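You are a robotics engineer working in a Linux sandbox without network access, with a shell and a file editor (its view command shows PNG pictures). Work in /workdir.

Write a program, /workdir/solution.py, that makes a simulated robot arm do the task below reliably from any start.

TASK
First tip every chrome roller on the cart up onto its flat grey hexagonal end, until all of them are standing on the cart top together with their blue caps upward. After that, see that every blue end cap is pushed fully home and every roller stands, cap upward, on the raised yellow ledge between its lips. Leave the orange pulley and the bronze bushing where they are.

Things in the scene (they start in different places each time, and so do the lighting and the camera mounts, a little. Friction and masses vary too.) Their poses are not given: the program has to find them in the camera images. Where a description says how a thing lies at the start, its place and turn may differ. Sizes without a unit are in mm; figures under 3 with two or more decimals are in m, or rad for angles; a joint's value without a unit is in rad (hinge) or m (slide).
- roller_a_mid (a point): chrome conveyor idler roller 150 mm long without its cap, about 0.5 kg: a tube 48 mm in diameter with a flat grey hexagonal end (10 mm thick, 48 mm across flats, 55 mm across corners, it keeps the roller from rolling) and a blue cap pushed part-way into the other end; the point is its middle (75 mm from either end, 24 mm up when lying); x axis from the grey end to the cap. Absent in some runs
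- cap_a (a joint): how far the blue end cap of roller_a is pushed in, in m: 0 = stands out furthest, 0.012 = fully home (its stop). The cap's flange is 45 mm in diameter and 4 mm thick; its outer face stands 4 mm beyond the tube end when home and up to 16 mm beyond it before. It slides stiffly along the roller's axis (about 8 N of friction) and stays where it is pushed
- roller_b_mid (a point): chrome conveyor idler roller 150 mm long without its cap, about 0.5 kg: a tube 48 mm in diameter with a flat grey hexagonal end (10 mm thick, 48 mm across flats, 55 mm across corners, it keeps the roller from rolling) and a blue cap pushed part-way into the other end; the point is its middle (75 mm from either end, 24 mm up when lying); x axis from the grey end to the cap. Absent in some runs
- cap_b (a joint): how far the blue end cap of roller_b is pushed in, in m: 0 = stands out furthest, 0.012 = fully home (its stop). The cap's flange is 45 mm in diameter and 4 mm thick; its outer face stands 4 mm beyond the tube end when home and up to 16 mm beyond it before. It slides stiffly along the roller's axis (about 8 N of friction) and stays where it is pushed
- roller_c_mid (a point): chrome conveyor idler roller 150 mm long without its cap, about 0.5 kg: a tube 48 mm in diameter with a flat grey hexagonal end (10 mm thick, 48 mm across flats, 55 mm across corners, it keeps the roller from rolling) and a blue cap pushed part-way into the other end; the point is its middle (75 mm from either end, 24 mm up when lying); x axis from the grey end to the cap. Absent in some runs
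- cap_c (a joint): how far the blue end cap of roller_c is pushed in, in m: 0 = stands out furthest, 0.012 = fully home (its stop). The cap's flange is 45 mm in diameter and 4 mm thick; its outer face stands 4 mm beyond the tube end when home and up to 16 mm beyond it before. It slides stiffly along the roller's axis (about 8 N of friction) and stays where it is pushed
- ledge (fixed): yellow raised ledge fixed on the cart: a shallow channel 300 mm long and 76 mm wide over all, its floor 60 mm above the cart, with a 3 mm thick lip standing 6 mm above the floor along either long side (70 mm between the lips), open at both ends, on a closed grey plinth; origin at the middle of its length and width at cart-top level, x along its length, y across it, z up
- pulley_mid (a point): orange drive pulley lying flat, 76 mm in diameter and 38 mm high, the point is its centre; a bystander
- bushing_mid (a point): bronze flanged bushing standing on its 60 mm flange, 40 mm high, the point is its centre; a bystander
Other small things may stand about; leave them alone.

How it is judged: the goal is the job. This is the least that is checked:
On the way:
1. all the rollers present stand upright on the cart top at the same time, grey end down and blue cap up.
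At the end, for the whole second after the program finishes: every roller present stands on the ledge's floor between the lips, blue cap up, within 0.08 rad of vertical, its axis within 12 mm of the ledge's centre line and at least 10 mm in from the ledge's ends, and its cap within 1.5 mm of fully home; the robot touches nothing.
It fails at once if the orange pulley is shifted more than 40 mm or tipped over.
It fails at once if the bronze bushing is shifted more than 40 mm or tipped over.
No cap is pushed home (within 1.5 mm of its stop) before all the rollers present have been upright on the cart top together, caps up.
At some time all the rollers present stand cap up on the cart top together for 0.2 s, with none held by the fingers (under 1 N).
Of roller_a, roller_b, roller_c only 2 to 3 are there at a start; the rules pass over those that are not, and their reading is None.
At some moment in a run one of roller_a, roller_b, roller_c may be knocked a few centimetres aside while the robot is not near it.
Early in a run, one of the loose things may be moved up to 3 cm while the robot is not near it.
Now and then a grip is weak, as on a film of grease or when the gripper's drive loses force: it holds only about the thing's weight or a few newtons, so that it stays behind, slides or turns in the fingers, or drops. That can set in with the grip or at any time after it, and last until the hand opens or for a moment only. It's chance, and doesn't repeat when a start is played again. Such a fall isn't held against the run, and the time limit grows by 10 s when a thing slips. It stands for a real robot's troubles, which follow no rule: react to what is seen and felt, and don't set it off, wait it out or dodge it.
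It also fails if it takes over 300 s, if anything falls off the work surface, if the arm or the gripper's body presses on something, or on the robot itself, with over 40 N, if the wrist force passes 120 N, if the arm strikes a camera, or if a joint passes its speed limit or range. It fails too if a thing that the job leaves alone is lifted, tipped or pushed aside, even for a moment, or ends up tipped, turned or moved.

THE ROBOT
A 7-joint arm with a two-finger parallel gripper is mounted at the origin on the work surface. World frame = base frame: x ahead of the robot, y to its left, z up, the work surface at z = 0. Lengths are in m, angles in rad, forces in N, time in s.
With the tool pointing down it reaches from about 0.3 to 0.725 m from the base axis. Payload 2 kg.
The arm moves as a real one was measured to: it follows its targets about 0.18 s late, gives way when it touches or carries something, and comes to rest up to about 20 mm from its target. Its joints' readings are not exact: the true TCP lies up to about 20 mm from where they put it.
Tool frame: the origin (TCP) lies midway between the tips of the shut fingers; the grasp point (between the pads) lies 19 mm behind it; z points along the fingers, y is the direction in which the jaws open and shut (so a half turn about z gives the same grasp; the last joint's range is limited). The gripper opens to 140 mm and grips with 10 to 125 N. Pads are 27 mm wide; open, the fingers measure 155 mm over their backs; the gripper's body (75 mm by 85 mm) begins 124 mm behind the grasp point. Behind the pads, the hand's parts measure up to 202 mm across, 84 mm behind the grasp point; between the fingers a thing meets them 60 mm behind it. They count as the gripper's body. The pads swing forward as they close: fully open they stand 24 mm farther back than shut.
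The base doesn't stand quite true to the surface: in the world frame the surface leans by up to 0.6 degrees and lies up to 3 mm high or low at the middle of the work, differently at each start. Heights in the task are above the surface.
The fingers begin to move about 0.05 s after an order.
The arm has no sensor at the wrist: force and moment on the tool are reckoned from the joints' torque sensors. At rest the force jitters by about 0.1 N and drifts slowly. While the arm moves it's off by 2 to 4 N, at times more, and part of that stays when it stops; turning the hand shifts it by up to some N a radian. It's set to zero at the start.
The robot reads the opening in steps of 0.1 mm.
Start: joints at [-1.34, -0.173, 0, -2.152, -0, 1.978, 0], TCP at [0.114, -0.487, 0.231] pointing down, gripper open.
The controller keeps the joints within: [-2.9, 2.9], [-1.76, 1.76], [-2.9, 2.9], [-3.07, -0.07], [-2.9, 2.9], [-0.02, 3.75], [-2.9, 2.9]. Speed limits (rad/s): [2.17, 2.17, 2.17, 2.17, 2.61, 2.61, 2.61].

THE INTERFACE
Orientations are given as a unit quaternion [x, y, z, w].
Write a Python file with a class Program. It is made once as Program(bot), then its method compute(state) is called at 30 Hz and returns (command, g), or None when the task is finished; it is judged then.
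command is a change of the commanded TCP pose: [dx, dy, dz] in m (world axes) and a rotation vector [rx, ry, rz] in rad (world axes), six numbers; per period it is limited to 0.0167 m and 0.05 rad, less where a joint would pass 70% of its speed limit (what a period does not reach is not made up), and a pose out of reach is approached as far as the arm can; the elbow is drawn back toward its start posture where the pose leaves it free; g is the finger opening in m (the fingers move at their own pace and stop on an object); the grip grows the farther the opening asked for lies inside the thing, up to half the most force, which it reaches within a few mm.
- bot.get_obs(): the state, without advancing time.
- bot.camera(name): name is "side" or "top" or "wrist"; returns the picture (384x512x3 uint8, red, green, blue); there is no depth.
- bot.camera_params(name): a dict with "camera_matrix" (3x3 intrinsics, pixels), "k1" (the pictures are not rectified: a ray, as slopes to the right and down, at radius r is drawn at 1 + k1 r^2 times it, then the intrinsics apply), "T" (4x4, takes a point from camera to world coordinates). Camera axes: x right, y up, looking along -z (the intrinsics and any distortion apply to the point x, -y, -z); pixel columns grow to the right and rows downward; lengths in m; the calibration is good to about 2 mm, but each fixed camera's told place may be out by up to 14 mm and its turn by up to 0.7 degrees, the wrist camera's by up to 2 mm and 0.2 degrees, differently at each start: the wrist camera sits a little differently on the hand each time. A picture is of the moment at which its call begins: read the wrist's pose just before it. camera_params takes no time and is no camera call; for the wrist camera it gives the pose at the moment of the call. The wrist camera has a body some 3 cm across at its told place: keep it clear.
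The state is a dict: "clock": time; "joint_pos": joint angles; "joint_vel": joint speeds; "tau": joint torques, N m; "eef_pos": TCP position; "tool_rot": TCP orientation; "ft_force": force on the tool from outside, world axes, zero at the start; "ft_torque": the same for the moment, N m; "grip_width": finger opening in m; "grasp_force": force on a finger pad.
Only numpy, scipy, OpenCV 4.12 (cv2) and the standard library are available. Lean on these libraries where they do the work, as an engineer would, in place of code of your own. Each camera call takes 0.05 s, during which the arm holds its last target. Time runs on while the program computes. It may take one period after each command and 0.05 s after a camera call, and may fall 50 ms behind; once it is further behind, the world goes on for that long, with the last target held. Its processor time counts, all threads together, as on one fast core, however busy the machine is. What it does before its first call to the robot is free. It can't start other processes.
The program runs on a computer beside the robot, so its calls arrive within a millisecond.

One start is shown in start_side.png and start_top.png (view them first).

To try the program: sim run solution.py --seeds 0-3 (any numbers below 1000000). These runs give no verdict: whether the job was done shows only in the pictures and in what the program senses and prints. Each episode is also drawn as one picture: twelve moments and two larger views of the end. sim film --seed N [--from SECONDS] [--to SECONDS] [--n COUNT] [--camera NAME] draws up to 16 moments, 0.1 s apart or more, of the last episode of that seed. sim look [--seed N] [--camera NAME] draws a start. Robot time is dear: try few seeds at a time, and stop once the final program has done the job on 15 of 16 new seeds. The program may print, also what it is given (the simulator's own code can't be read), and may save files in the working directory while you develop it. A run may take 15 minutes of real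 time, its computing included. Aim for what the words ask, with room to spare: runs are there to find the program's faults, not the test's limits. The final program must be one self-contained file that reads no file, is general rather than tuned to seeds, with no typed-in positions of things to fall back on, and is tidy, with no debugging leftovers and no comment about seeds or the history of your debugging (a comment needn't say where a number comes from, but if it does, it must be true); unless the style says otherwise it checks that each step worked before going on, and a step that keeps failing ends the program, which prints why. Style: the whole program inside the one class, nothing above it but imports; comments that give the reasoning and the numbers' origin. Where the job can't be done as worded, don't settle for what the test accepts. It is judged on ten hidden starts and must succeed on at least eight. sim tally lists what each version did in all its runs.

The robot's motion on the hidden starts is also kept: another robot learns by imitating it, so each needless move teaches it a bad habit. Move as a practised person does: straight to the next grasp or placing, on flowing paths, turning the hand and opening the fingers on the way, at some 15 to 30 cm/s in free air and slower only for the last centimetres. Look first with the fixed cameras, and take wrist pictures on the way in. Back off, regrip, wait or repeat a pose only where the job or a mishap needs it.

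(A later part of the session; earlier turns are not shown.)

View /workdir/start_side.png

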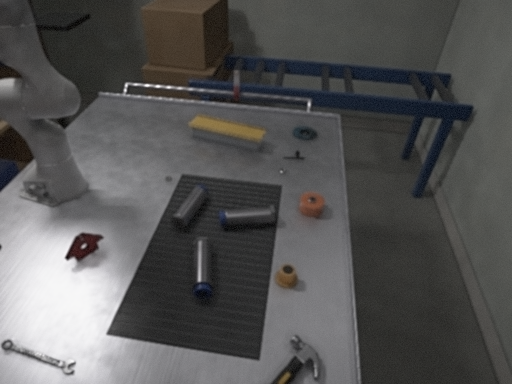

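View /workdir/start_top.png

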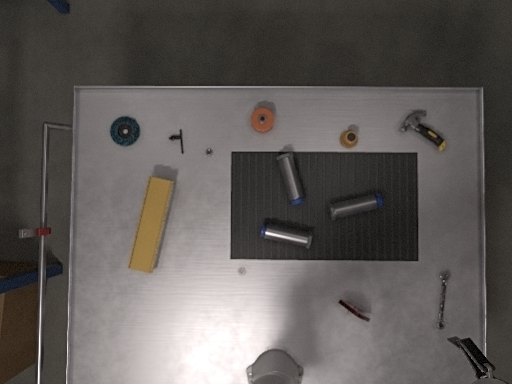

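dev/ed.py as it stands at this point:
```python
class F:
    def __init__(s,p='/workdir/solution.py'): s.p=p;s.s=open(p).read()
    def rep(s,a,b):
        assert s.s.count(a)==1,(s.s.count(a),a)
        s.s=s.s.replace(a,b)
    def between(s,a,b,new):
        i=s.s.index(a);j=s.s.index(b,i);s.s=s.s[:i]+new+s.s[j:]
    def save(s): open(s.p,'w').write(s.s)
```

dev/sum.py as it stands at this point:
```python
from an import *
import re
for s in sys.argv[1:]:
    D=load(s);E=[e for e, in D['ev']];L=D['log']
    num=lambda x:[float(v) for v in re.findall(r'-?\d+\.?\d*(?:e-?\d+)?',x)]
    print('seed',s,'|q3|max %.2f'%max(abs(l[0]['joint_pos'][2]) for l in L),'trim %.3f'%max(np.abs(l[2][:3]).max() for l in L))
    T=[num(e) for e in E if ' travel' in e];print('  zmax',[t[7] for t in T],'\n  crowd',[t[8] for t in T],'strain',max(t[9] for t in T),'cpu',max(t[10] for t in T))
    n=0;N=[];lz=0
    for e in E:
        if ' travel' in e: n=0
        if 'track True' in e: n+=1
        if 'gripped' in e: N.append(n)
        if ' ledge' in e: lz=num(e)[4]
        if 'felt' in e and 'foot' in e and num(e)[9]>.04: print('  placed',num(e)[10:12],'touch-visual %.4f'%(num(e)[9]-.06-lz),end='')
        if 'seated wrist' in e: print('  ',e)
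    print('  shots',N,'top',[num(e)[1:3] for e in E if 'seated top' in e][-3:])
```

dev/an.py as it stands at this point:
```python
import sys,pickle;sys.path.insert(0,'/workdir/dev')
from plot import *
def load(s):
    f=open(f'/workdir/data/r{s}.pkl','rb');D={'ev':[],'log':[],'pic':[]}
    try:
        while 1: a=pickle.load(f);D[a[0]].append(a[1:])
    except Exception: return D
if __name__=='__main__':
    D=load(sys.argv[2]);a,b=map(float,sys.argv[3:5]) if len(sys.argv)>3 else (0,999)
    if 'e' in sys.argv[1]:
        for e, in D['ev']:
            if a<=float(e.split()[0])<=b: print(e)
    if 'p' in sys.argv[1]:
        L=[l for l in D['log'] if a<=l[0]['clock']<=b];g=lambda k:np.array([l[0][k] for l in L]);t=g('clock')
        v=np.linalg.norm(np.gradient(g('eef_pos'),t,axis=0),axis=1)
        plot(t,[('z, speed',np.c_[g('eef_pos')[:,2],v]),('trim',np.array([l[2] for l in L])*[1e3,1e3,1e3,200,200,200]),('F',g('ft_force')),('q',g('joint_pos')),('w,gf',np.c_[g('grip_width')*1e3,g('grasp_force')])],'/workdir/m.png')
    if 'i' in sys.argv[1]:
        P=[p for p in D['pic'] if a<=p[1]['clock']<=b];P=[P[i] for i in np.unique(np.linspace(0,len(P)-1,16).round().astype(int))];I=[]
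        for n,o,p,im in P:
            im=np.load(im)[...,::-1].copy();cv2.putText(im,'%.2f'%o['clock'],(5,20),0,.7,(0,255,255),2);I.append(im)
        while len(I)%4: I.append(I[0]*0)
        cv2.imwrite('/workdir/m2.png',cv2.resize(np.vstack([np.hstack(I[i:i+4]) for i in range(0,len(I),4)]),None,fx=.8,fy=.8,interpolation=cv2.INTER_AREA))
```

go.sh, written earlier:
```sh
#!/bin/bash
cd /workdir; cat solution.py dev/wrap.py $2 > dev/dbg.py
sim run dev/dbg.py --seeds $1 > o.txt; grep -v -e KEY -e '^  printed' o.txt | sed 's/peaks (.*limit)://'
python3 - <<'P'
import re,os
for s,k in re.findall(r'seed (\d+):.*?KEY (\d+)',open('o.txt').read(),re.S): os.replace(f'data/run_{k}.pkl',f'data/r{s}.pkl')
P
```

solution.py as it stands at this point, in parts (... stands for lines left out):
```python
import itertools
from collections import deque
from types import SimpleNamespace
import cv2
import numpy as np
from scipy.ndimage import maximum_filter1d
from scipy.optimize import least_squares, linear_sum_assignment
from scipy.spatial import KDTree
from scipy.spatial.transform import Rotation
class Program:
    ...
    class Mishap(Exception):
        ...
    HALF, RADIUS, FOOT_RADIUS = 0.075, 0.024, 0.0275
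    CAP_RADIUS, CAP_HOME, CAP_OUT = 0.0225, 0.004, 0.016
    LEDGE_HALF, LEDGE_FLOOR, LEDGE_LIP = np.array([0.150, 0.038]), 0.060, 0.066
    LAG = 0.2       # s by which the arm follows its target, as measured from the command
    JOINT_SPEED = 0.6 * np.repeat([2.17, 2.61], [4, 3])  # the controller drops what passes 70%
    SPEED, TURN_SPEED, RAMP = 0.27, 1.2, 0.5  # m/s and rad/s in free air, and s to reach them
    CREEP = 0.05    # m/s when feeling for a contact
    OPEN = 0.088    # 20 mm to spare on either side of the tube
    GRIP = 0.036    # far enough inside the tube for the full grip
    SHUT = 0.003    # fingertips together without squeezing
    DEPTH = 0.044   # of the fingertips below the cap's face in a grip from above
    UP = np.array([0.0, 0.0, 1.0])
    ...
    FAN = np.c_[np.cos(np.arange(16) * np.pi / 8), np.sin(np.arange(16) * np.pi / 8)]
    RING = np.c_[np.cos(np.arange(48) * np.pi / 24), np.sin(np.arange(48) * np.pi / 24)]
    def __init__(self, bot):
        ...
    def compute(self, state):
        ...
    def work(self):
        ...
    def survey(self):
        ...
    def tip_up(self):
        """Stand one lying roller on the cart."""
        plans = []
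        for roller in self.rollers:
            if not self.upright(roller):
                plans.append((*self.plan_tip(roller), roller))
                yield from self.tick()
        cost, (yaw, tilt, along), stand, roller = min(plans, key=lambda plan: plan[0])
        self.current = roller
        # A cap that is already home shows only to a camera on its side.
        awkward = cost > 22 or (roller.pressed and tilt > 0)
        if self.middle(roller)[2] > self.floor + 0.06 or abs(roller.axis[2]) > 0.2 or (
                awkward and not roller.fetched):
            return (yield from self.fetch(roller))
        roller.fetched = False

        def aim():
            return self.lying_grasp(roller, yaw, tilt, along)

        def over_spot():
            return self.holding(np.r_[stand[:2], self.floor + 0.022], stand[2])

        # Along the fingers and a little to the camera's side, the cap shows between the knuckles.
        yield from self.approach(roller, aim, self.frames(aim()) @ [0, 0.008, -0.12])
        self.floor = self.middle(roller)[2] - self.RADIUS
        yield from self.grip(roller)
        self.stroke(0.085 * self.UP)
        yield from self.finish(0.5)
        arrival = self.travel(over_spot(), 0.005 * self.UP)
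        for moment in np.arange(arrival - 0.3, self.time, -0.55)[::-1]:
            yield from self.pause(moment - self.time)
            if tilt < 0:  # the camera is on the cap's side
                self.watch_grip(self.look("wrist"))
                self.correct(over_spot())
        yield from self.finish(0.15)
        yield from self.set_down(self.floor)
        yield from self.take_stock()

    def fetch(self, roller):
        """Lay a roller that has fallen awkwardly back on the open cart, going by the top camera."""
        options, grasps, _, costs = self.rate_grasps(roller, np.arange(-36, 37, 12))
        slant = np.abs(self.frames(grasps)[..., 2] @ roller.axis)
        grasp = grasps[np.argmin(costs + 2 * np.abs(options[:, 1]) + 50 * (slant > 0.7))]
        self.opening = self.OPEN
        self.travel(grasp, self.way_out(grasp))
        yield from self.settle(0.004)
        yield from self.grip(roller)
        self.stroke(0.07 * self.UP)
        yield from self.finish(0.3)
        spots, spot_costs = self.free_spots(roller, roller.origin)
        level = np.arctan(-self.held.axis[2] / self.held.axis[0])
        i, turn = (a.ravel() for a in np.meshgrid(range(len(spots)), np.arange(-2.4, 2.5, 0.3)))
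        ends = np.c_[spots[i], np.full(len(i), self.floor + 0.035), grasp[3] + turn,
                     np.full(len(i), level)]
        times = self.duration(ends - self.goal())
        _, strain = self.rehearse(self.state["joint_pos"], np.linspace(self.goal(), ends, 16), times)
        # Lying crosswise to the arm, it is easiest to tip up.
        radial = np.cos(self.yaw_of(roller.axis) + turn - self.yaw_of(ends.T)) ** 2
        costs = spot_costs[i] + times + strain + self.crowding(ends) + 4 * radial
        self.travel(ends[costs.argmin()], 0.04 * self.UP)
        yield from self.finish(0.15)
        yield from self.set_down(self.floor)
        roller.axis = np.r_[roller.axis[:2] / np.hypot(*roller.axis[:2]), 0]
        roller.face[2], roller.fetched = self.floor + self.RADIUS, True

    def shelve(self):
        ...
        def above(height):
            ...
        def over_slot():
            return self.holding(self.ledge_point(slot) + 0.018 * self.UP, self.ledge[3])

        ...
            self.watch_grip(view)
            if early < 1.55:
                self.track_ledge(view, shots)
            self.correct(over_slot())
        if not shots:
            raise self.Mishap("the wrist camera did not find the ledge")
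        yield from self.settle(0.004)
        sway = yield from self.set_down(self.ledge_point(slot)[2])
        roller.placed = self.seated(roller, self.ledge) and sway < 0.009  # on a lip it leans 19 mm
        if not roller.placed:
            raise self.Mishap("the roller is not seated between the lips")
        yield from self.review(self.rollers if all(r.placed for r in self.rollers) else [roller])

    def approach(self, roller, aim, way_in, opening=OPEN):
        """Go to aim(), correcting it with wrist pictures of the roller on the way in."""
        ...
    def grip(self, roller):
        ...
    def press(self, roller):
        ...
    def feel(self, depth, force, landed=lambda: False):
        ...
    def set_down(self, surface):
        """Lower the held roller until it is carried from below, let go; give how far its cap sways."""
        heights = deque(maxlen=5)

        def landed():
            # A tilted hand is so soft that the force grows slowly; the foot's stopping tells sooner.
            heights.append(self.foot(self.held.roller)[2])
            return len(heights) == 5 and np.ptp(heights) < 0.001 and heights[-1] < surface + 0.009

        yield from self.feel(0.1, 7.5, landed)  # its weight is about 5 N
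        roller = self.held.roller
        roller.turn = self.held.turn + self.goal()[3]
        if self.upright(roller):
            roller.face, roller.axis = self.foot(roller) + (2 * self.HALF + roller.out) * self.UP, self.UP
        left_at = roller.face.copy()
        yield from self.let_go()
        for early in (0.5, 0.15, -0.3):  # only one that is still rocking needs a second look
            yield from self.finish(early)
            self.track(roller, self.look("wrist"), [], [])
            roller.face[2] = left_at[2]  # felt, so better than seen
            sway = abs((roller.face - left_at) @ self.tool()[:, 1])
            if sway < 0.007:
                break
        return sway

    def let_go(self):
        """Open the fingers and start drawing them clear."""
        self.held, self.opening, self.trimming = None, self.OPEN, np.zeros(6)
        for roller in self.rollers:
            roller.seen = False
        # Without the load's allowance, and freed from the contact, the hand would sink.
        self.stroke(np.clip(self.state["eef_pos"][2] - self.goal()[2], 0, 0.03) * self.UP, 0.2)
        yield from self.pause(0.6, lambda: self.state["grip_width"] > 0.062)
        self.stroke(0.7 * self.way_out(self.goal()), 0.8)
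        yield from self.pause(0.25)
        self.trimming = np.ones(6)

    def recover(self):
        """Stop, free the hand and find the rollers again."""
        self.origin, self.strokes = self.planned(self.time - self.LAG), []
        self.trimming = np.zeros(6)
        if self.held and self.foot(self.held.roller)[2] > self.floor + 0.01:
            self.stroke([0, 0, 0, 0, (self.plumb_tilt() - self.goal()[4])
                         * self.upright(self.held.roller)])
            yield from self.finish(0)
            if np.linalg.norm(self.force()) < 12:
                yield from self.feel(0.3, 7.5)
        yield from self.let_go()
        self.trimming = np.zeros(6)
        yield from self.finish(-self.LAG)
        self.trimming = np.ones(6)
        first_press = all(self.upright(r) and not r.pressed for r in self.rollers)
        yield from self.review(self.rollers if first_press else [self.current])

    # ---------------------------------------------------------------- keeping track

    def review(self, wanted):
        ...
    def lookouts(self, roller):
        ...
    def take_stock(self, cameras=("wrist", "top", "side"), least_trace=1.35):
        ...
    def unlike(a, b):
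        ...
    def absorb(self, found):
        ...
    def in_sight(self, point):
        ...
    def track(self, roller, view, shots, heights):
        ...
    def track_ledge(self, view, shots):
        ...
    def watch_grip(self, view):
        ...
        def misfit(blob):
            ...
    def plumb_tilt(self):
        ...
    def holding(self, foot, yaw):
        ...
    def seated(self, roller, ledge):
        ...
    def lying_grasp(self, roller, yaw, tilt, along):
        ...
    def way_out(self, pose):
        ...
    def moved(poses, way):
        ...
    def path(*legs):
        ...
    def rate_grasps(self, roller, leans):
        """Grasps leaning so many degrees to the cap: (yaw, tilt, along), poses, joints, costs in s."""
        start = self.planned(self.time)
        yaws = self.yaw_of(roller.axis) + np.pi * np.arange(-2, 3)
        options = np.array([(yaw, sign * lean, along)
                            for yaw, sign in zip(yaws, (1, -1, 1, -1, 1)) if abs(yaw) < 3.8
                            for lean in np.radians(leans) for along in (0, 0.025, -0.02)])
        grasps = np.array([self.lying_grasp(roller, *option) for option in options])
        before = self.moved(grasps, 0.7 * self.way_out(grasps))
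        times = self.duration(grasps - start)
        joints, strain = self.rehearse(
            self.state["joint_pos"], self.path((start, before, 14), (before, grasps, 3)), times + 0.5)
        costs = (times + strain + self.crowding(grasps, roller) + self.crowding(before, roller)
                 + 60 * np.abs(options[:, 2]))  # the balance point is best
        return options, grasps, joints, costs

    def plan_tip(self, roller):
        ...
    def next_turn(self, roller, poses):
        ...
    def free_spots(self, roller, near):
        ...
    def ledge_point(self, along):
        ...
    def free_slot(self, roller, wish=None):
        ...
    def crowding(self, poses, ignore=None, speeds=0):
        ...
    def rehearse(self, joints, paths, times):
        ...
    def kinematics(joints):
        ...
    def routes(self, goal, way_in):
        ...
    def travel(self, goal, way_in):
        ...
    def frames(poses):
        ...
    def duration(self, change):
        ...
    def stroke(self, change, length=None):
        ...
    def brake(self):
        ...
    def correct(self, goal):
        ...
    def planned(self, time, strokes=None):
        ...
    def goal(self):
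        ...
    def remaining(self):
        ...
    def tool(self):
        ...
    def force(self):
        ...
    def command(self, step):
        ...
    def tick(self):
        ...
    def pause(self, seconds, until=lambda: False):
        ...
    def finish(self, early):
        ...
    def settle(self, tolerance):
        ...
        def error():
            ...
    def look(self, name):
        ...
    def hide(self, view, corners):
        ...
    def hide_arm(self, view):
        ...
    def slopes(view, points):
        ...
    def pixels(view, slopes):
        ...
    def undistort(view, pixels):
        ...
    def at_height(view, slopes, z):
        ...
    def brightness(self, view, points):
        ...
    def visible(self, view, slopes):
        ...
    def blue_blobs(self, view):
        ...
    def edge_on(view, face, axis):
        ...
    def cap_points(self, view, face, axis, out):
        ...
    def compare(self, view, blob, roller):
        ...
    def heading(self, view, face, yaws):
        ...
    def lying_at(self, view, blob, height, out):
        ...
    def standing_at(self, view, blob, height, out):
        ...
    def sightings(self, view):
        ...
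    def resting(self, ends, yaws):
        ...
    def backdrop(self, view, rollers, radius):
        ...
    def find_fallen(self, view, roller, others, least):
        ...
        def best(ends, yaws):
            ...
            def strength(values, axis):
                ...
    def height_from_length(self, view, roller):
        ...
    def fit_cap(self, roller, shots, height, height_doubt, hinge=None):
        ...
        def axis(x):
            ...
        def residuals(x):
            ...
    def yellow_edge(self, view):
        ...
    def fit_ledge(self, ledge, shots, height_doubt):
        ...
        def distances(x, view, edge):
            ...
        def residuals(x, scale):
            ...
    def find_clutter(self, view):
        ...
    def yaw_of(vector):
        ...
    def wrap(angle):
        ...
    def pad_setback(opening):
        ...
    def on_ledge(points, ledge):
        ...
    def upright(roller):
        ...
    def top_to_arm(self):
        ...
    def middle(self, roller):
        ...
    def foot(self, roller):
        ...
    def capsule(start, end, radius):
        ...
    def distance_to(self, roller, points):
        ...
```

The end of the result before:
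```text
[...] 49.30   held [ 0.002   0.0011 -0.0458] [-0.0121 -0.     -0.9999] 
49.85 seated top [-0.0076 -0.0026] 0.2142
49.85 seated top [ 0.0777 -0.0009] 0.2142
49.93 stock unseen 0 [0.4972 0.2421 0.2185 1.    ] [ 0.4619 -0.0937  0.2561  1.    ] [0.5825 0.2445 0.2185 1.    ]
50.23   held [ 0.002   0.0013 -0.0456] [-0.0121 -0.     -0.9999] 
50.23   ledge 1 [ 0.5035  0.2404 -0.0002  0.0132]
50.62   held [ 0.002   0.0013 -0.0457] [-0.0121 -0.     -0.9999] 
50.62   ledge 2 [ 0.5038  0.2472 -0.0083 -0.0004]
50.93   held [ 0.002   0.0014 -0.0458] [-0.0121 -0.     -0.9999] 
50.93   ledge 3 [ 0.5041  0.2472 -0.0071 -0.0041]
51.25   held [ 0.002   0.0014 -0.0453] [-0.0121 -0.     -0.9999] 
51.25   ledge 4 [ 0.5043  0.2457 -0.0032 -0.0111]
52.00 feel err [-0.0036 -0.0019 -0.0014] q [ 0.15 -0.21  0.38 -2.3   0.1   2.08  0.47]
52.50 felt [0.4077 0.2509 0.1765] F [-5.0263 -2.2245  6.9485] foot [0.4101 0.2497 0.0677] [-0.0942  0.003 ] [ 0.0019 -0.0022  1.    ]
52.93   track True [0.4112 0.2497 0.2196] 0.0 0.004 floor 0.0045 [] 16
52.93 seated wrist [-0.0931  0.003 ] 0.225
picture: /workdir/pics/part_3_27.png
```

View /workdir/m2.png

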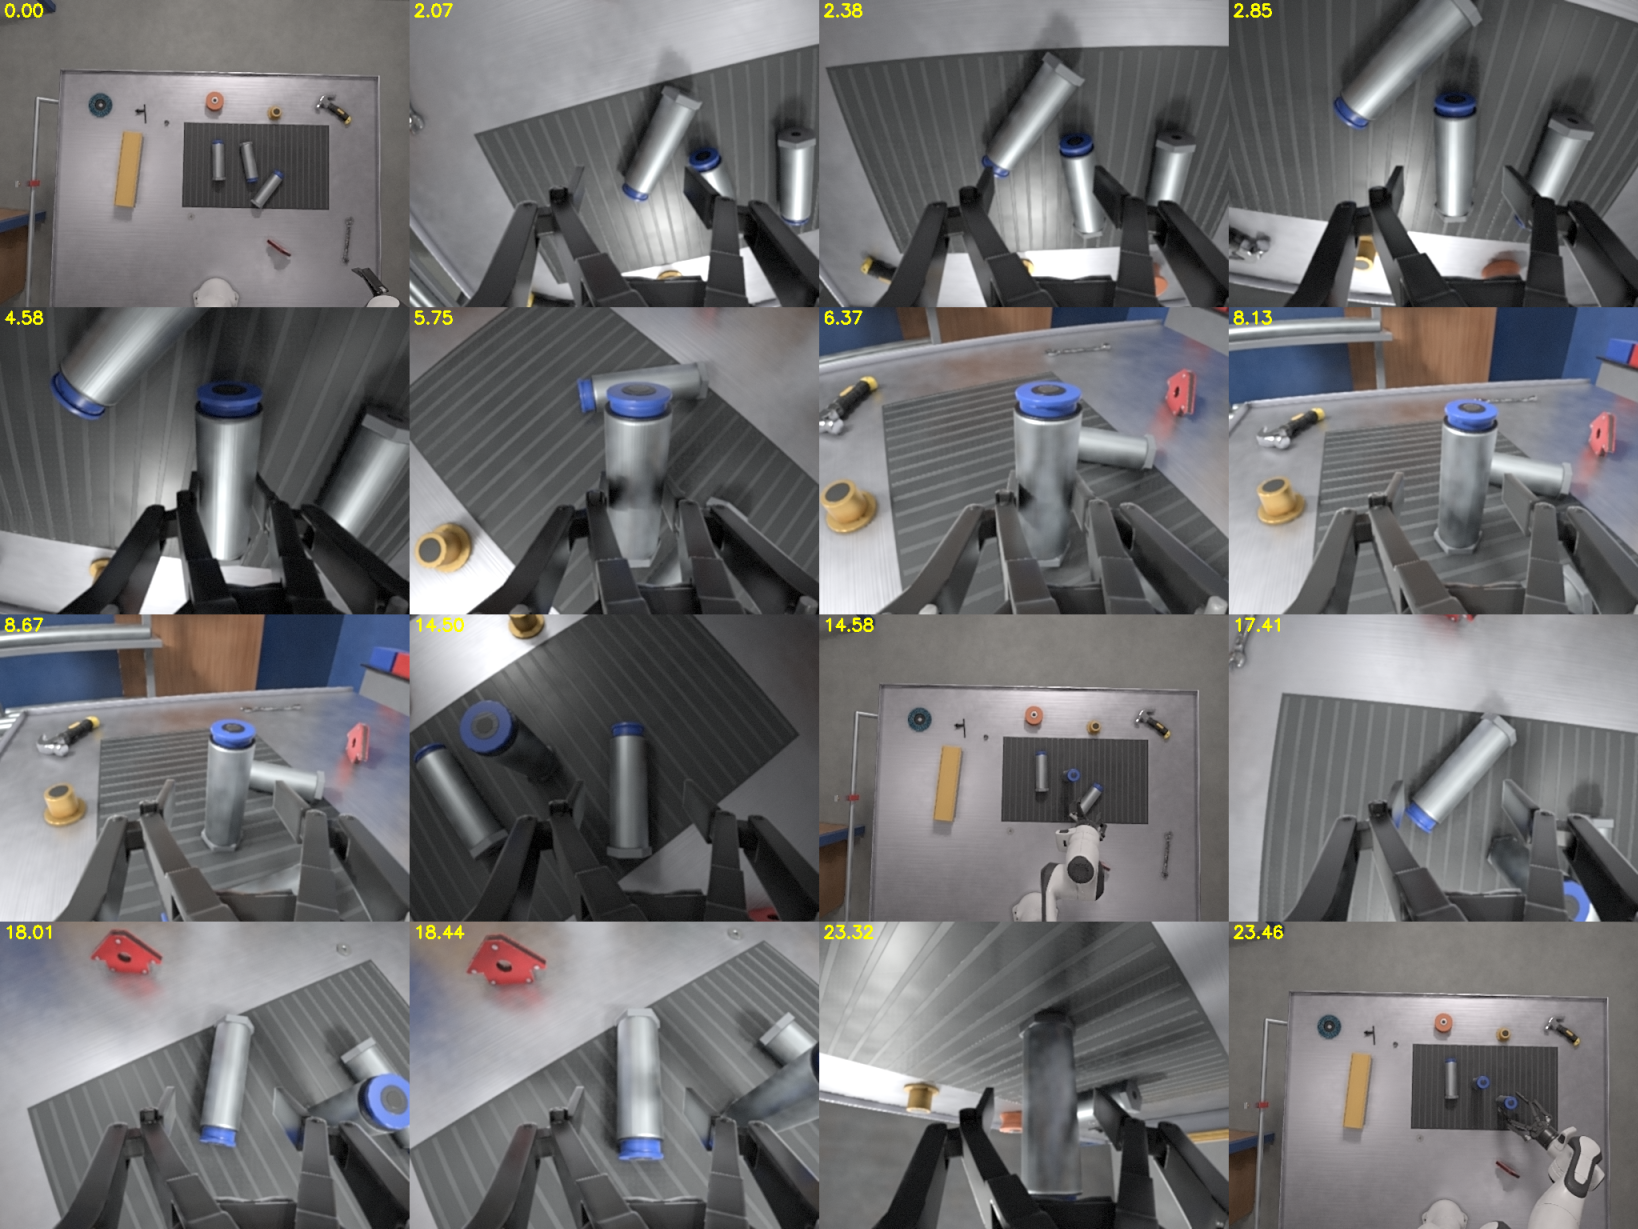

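```bash
cd /workdir/dev && python3 - <<'E'
from ed import F
f=F()
f.rep("""        joints, strain = self.rehearse(
            self.state["joint_pos"], self.path((start, before, 14), (before, grasps, 3)), times + 0.5)
""","""        halfway = (start + before) / 2 * [1, 1, 1, 1, 0.3]  # travel() rights the hand if need be
        paths = self.path((start, halfway, 7), (halfway, before, 7), (before, grasps, 3))
        joints, strain = self.rehearse(self.state["joint_pos"], paths, times + 1)
""")
f.rep("""        # A cap that is already home shows only to a camera on its side.
        awkward = cost > 22 or (roller.pressed and tilt > 0)
""","""        # A cap that is already home shows only to a camera on its side.
        strayed = np.linalg.norm(self.middle(roller) - roller.origin) > 0.1
        awkward = cost > (22 if strayed else 45) or (roller.pressed and tilt > 0)
""")
f.rep("""        yield from self.set_down(self.floor)
        yield from self.take_stock()
""","""        yield from self.set_down(self.floor)
        yield from self.look_back(roller, 0.5)
        yield from self.take_stock()
""")
f.rep("""        sway = yield from self.set_down(self.ledge_point(slot)[2])
""","""        yield from self.set_down(max(self.ledge[2], self.floor) + self.LEDGE_FLOOR)
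        left_at = roller.face.copy()
        for early in (0.5, 0.15, -0.3):  # only one that is still rocking needs a second look
            yield from self.look_back(roller, early)
            sway = abs((roller.face - left_at) @ self.tool()[:, 1])
            if sway < 0.008:
                break
""")
f.rep("and sway < 0.009  #","and sway < 0.01  #")
f.between("        left_at = roller.face.copy()\n        yield from self.let_go()","    def let_go",'''        yield from self.let_go()

    def look_back(self, roller, early):
        """On the way out, see where the roller has come to stand."""
        height = roller.face[2]  # felt, so better than seen
        yield from self.finish(early)
        if self.track(roller, self.look("wrist"), [], []) and self.upright(roller):
            roller.face[2] = height

''')
f.rep("carried from below, let go; give how far its cap sways.","carried from below, and let go.")
f.rep("""            return self.holding(self.ledge_point(slot) + 0.018 * self.UP, self.ledge[3])
""","""            # Clear of the lips, whether the ledge's seen height or the cart's felt one is right.
            hover = 0.019 + max(self.floor - self.ledge[2], 0)
            return self.holding(self.ledge_point(slot) + hover * self.UP, self.ledge[3])
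""")
f.save()
E
cd ..; dev/go.sh 27-31; python3 dev/sum.py 27 28 29 30 31
```

```text
seed 27: ran (60.63 s, 0.29 s of it while the program computed)
   {'wrist_N': 24.42, 'joint_speed': 0.65}
    Done: 3 rollers stand on the ledge with their caps home
seed 28: ran (63.94 s, 0.14 s of it while the program computed)
   {'wrist_N': 24.69, 'joint_speed': 0.65}
    19.2 s: the wrist camera did not find the roller's cap; trying again
    Done: 3 rollers stand on the ledge with their caps home
seed 29: ran (45.0 s, 0.37 s of it while the program computed)
   {'wrist_N': 7.28, 'joint_speed': 0.62}
    4.4 s: the roller slipped out of the fingers; trying again
    24.0 s: the rollers have not all been seen standing together; trying again
    25.8 lookout
    34.7 s: the wrist camera did not find the roller's cap; trying again
    36.3 lookout
    43.5 s: the wrist camera did not find the roller's cap; trying again
seed 30: ran (59.8 s)
   {'wrist_N': 25.47, 'joint_speed': 0.63}
    12.4 s: the roller slipped out of the fingers; trying again
    Done: 3 rollers stand on the ledge with their caps home
seed 31: ran (44.94 s, 0.07 s of it while the program computed)
   {'wrist_N': 22.44, 'joint_speed': 0.63}
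    3.7 s: the roller slipped out of the fingers; trying again
    Done: 2 rollers stand on the ledge with their caps home
seed 27 drawn, picture: /workdir/pics/film_59_27.png
seed 28 drawn, picture: /workdir/pics/film_59_28.png
seed 29 drawn, picture: /workdir/pics/film_59_29.png
seed 30 drawn, picture: /workdir/pics/film_59_30.png
seed 31 drawn, picture: /workdir/pics/film_59_31.png
5 run
seed 27 |q3|max 0.55 trim 0.009
  zmax [0.229, 0.103, 0.131, 0.137, 0.202, 0.126, 0.228, 0.226, 0.263, 0.225, 0.262, 0.224] 
  crowd [0.0, 0.0, 0.0, 0.0, 0.0, 0.0, 0.0, 0.0, 0.0, 0.0, 0.0, 0.0] strain 7.1 cpu 0.129
  placed [0.0694, -0.0014] touch-visual 0.0048   35.24 seated wrist [ 0.0702 -0.0023] 0.2188
  placed [-0.0094, 0.0004] touch-visual 0.0061   46.46 seated wrist [-0.0073 -0.0022] 0.2201
  placed [-0.0941, 0.0029] touch-visual 0.0058   58.36 seated wrist [-0.0933  0.0004] 0.2199
  shots [5, 4, 5, 4, 4, 4] top [[0.0778, 0.0002], [-0.0024, 0.0007], [0.0778, 0.0]]
seed 28 |q3|max 0.77 trim 0.008
  zmax [0.229, 0.109, 0.209, 0.109, 0.129, 0.111, 0.136, 0.224, 0.227, 0.262, 0.227, 0.262, 0.227] 
  crowd [0.0, 0.0, 0.0, 0.0, 0.0, 0.0, 0.0, 0.0, 0.0, 0.0, 0.0, 0.0, 0.0] strain 3.3 cpu 0.129
  placed [0.0711, 0.0004] touch-visual 0.0025   37.44 seated wrist [0.0727 0.0039] 0.2165
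  placed [-0.0095, -0.0001] touch-visual 0.0015   48.59 seated wrist [-0.0079  0.0004] 0.2155
  placed [-0.0898, 0.0012] touch-visual 0.0004   61.67 seated wrist [-0.0876  0.0012] 0.2144
  shots [4, 5, 4, 3, 4, 5] top [[-0.0037, 0.0005], [-0.0798, 0.003], [0.0759, 0.005]]
seed 29 |q3|max 0.54 trim 0.009
  zmax [0.229, 0.11, 0.136, 0.112, 0.128, 0.106, 0.215, 0.3, 0.3, 0.3, 0.3] 
  crowd [0.0, 0.0, 0.0, 0.0, 25.7, 0.0, 0.0, 0.0, 4.5, 0.0, 4.1] strain 7.2 cpu 0.133
  shots [4, 4, 4] top []
seed 30 |q3|max 0.51 trim 0.009
  zmax [0.229, 0.099, 0.127, 0.102, 0.126, 0.101, 0.143, 0.104, 0.225, 0.223, 0.256, 0.224, 0.256, 0.223] 
  crowd [0.0, 0.0, 0.0, 0.0, 0.0, 0.0, 0.0, 0.0, 0.0, 0.0, 0.0, 0.0, 0.0, 0.0] strain 2.4 cpu 0.068
  placed [0.063, -0.0003] touch-visual 0.0024   36.30 seated wrist [0.0664 0.0004] 0.2163
  placed [-0.013, 0.0024] touch-visual 0.0010   46.65 seated wrist [-0.0101  0.0052] 0.2151
  placed [-0.0944, 0.0015] touch-visual 0.0016   57.52 seated wrist [-0.0925  0.0034] 0.2156
  shots [5, 3, 4, 3, 5, 4, 4] top [[0.0733, -0.0014], [-0.0058, 0.0065], [0.0732, -0.0015]]
seed 31 |q3|max 0.49 trim 0.008
  zmax [0.229, 0.094, 0.118, 0.094, 0.239, 0.107, 0.217, 0.224, 0.262, 0.224] 
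  crowd [0.0, 0.0, 0.0, 0.0, 0.0, 0.0, 0.0, 0.0, 0.0, 0.1] strain 2.3 cpu 0.102
  placed [-0.012, -0.0001] touch-visual 0.0024   29.82 seated wrist [-0.0145 -0.0059] 0.2165
  placed [-0.0902, -0.0021] touch-visual 0.0034   42.59 seated wrist [-0.092  -0.0091] 0.2174
  shots [5, 5, 5, 6, 4] top [[-0.0117, -0.0059], [-0.0113, -0.0063]]
```

```bash
cd /workdir/dev && cp ../data/r29.pkl ../data/r8029.pkl; python3 an.py ei 29 8 30 | cut -c1-170;python3 an.py e 28 14 23 | cut -c1-170; python3 an.py e 31 36 44 | cut -c1-170
```

View /workdir/m2.png

View /workdir/pics/film_59_29.png

```text
8.07 travel [ 0.4958 -0.234   0.1072  1.1345  1.2247] T 2.8 zmax 0.112 crowd 0.0 strain 1.3 cpu 0.020
8.37   held [-0.0839 -0.     -0.0442] [-0.9407 -0.     -0.3392] 
9.02   held [-0.0838 -0.0008 -0.0391] [-0.9407 -0.     -0.3392] 
9.60   held [-0.0823 -0.0002 -0.045 ] [-0.9843  0.     -0.1763] 
10.18   held [-0.0842 -0.0004 -0.0391] [-0.9843  0.     -0.1763] 
10.77   held [-0.0842 -0.0004 -0.0391] [-0.9843  0.     -0.1763] 
10.95 feel err [ 0.0144  0.0124 -0.0116] q [ 0.19  0.88 -0.09 -1.49 -0.88  1.38 -0.66]
11.78 felt [ 0.4933 -0.2474  0.0859] F [-5.5472 -3.3988  3.7683] foot [ 0.5026 -0.2249  0.0121] [ 0.0879 -0.5785] [ 0.0003 -0.0113  0.9999]
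12.25   track False [ 0.5026 -0.2249  0.1759] 0.0 0.0137 floor 0.014 [] 
12.55 stock unseen 1 [ 0.5026 -0.2249  0.1759  1.    ] [ 0.4856 -0.1243  0.18    1.    ] [ 0.6501 -0.0027  0.024   0.    ]
12.55 plan 10.215890739208621 [ 0.7679  0.6283 -0.02  ] [ 0.5846 -0.0359  1.8151]
12.58 travel [ 0.5653 -0.0846  0.0146  0.7679  0.6283] T 2.9 zmax 0.128 crowd 25.7 strain 2.8 cpu 0.133
14.07   track False [ 0.6501 -0.0027  0.024 ] 0.77 0.016 floor 0.014 [] 
14.43   track False [ 0.6622 -0.0173  0.038 ] 0.73 0.016 floor 0.014 [] 
14.78   track True [ 0.6598 -0.017   0.0409] 0.75 0.0081 floor 0.014 [0.041] 16
15.03   track True [ 0.6613 -0.0168  0.0387] 0.73 0.0096 floor 0.014 [0.037] 16
15.24   track True [ 0.6617 -0.0164  0.0363] 0.73 0.01 floor 0.014 [0.035] 12
15.46   track True [ 0.6616 -0.0161  0.0339] 0.75 0.0105 floor 0.014 [0.033] 12
16.14 grip err [ 0.0021  0.0007 -0.0053] F [-5.4559 -2.7444  0.8806]
16.44 gripped 0.044435999999999996 65 F [-6.0832  0.4179  0.3627]
16.74 travel [ 0.5827 -0.0283  0.0816  1.8151 -0.9424] T 2.2 zmax 0.106 crowd 0.0 strain 1.1 cpu 0.022
18.84 feel err [-0.0146 -0.009   0.0062] q [-0.51  0.64  0.09 -1.57  0.59  1.64 -2.38]
19.77 felt [ 0.5827 -0.0275  0.0524] F [-5.1814 -3.1666  0.7157] foot [ 0.5846 -0.0349  0.0027] [ 0.1481 -0.3805] [-0.0003 -0.0044  1.    ]
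20.21   track False [ 0.5846 -0.0349  0.1632] 0.0 0.0105 floor 0.0099 [] 
20.51 stock unseen 1 [ 0.5026 -0.2249  0.1759  1.    ] [ 0.4856 -0.1243  0.18    1.    ] [ 0.5846 -0.0349  0.1632  1.    ]
20.51 travel [ 0.5846 -0.0349  0.1782  0.2018  0.    ] T 2.5 zmax 0.215 crowd 0.0 strain 1.5 cpu 0.062
21.61   track True [ 0.5871 -0.0214  0.1602] 0.0 0.0105 floor 0.0099 [] 16
22.09   track True [ 0.5932 -0.0258  0.1639] 0.0 0.0105 floor 0.0099 [] 16
22.41   track False [ 0.5932 -0.0258  0.1639] 0.0 0.0105 floor 0.0099 [] 16
22.66   track True [ 0.5959 -0.0291  0.1645] 0.0 0.0105 floor 0.0099 [] 9
22.91   track True [ 0.5955 -0.0291  0.1655] 0.0 0.0105 floor 0.0099 [] 12
23.09   track True [ 0.5952 -0.0297  0.1675] 0.0 0.0105 floor 0.0099 [] 12
23.96 stock unseen 1 [ 0.5026 -0.2249  0.1759  1.    ] [ 0.4856 -0.1243  0.18    1.    ] [ 0.5929 -0.0297  0.1759  1.    ]
23.96 RECOVER
25.51 stock unseen 1 [ 0.4845 -0.2532  0.1759  1.    ] [ 0.4856 -0.1243  0.18    1.    ] [ 0.5934 -0.0358  0.1759  1.    ]
25.76 stock unseen 1 [ 0.4845 -0.2532  0.1759  1.    ] [ 0.4856 -0.1243  0.18    1.    ] [ 0.5905 -0.0597  0.1759  1.    ]
25.76 travel [ 0.2039 -0.4565  0.3    -1.1507  0.    ] T 2.7 zmax 0.300 crowd 0.0 strain 0.4 cpu 0.016
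28.77 stock unseen 0 [ 0.4845 -0.2532  0.1759  1.    ] [0.3247 0.7152 0.0339 0.    ] [ 0.5905 -0.0597  0.1759  1.    ]
28.77 plan 26.85084882000097 [ 3.1416 -0.2094 -0.02  ] [0.1737 0.5952 3.1416]
28.81 travel [ 0.2107  0.7152  0.0197  3.1416 -0.2094] T 5.5 zmax 0.300 crowd 4.5 strain 7.2 cpu 0.133
14.31   held [-0.082  -0.0005 -0.046 ] [-0.8806 -0.     -0.4738] 
14.89   held [-0.0824 -0.0003 -0.0477] [-0.8806 -0.     -0.4738] 
15.07 feel err [-0.0062 -0.0144 -0.0057] q [-0.21  0.57  0.07 -1.75  0.76  1.69  0.72]
16.04 felt [0.5405 0.183  0.0672] F [ 0.4368 -1.5721 -2.4177] foot [ 0.5419  0.1814 -0.0018] [ 0.1802 -0.2629] [ 0.0003 -0.0155  0.9999]
16.48   track True [0.542  0.1809 0.1615] 0.0 0.0141 floor 0.0119 [] 16
16.77 stock unseen 1 [0.6205 0.0019 0.0354 0.    ] [ 0.5701 -0.2349  0.1581  1.    ] [0.542  0.1809 0.1623 1.    ]
16.77 plan 10.729014174275662 [0.0873 0.4887 0.    ] [ 0.5299 -0.0061  1.1345]
16.81 travel [ 0.524  -0.0066  0.0243  0.0873  0.4887] T 2.2 zmax 0.129 crowd 0.0 strain 0.6 cpu 0.018
18.34   track False [0.6205 0.0019 0.0354] 0.09 0.016 floor 0.0119 [] 
18.56   track False [0.6205 0.0019 0.0354] 0.09 0.016 floor 0.0119 [] 
18.77   track False [0.6205 0.0019 0.0354] 0.09 0.016 floor 0.0119 [] 
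18.99   track False [0.6205 0.0019 0.0354] 0.09 0.016 floor 0.0119 [] 
19.21   track False [0.6205 0.0019 0.0354] 0.09 0.016 floor 0.0119 [] 
19.21 RECOVER
20.43 stock unseen 0 [ 0.6248 -0.0106  0.0359  0.    ] [ 0.5701 -0.2349  0.1581  1.    ] [0.542  0.1809 0.1623 1.    ]
20.43 plan 9.581664211325267 [0.1047 0.4887 0.    ] [ 0.5343 -0.0201  1.1519]
20.46 travel [ 0.5285 -0.0207  0.0248  0.1047  0.4887] T 1.1 zmax 0.111 crowd 0.0 strain 0.2 cpu 0.020
20.66   track True [ 0.6218 -0.0107  0.0321] 0.12 0.0088 floor 0.0119 [0.0319] 16
20.91   track True [ 0.6218 -0.0109  0.032 ] 0.1 0.0089 floor 0.0119 [0.0319] 16
21.16   track True [ 0.6215 -0.0109  0.0327] 0.12 0.009 floor 0.0119 [0.0309] 16
21.34   track True [ 0.6213 -0.0104  0.0321] 0.12 0.009 floor 0.0119 [0.0309] 16
21.82 grip err [ 0.0039  0.0019 -0.0035] F [-0.9661  1.1911  0.0926]
22.12 gripped 0.04485 65 F [-0.2714  2.3156 -2.5572]
22.43 travel [ 0.5403 -0.0066  0.1007  1.1519 -1.068 ] T 2.2 zmax 0.136 crowd 0.0 strain 3.0 cpu 0.077
36.51 grip err [-0.0022  0.0027  0.0016] F [-2.3308 -1.772  -0.9034]
36.81 gripped 0.045815999999999996 65 F [-0.9203  0.0661  2.0758]
36.81   held [ 0.002  -0.0023 -0.0448] [ 0.0008 -0.     -1.    ] 
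37.39   held [ 0.002  -0.0024 -0.0449] [ 0.0008 -0.     -1.    ] 
37.39 travel [ 0.501   0.3398  0.1942 -0.0243 -0.0008] T 3.3 zmax 0.224 crowd 0.1 strain 0.7 cpu 0.016
38.04   held [ 0.002  -0.0023 -0.0449] [ 0.0008 -0.     -1.    ] 
38.66   held [ 0.002  -0.0023 -0.0448] [ 0.0008 -0.     -1.    ] 
39.24 seated top [-0.0117 -0.0059] 0.2136
39.33 stock unseen 0 [0.5861 0.334  0.2201 1.    ] [0.505  0.0076 0.2685 0.9994]
39.59   held [ 0.002  -0.0024 -0.0445] [ 0.0008 -0.     -1.    ] 
39.59   ledge 1 [ 0.5958  0.3238  0.0182 -0.0078]
39.98   held [ 0.002  -0.0023 -0.0441] [ 0.0008 -0.     -1.    ] 
39.98   ledge 2 [ 0.5961  0.3321  0.0148 -0.0193]
40.29   held [ 0.002  -0.0022 -0.0441] [ 0.0008 -0.     -1.    ] 
40.29   ledge 3 [ 0.5967  0.3376  0.0085 -0.0252]
40.61   held [ 0.002  -0.0021 -0.0442] [ 0.0008 -0.     -1.    ] 
40.61   ledge 4 [ 0.5968  0.3393  0.0049 -0.0349]
41.49 feel err [-0.0003 -0.0024 -0.0002] q [ 0.29  0.18  0.33 -1.83 -0.07  1.98  0.68]
42.16 felt [0.504  0.3397 0.1781] F [-3.9197 -0.7091  6.6827] foot [0.5066 0.3403 0.0683] [-0.0902 -0.0021] [-0.0055  0.0129  0.9999]
42.59   track True [0.5045 0.3335 0.2179] 0.0 0.004 floor 0.0061 [] 16
42.59 seated wrist [-0.092  -0.0091] 0.2174
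42.89 stock unseen 1 [0.5861 0.334  0.2201 1.    ] [0.5045 0.3335 0.2223 1.    ]
43.31 seated top [-0.0113 -0.0063] 0.2136
43.39 stock unseen 0 [0.5854 0.3331 0.2201 1.    ] [0.5045 0.3335 0.2223 1.    ]
```

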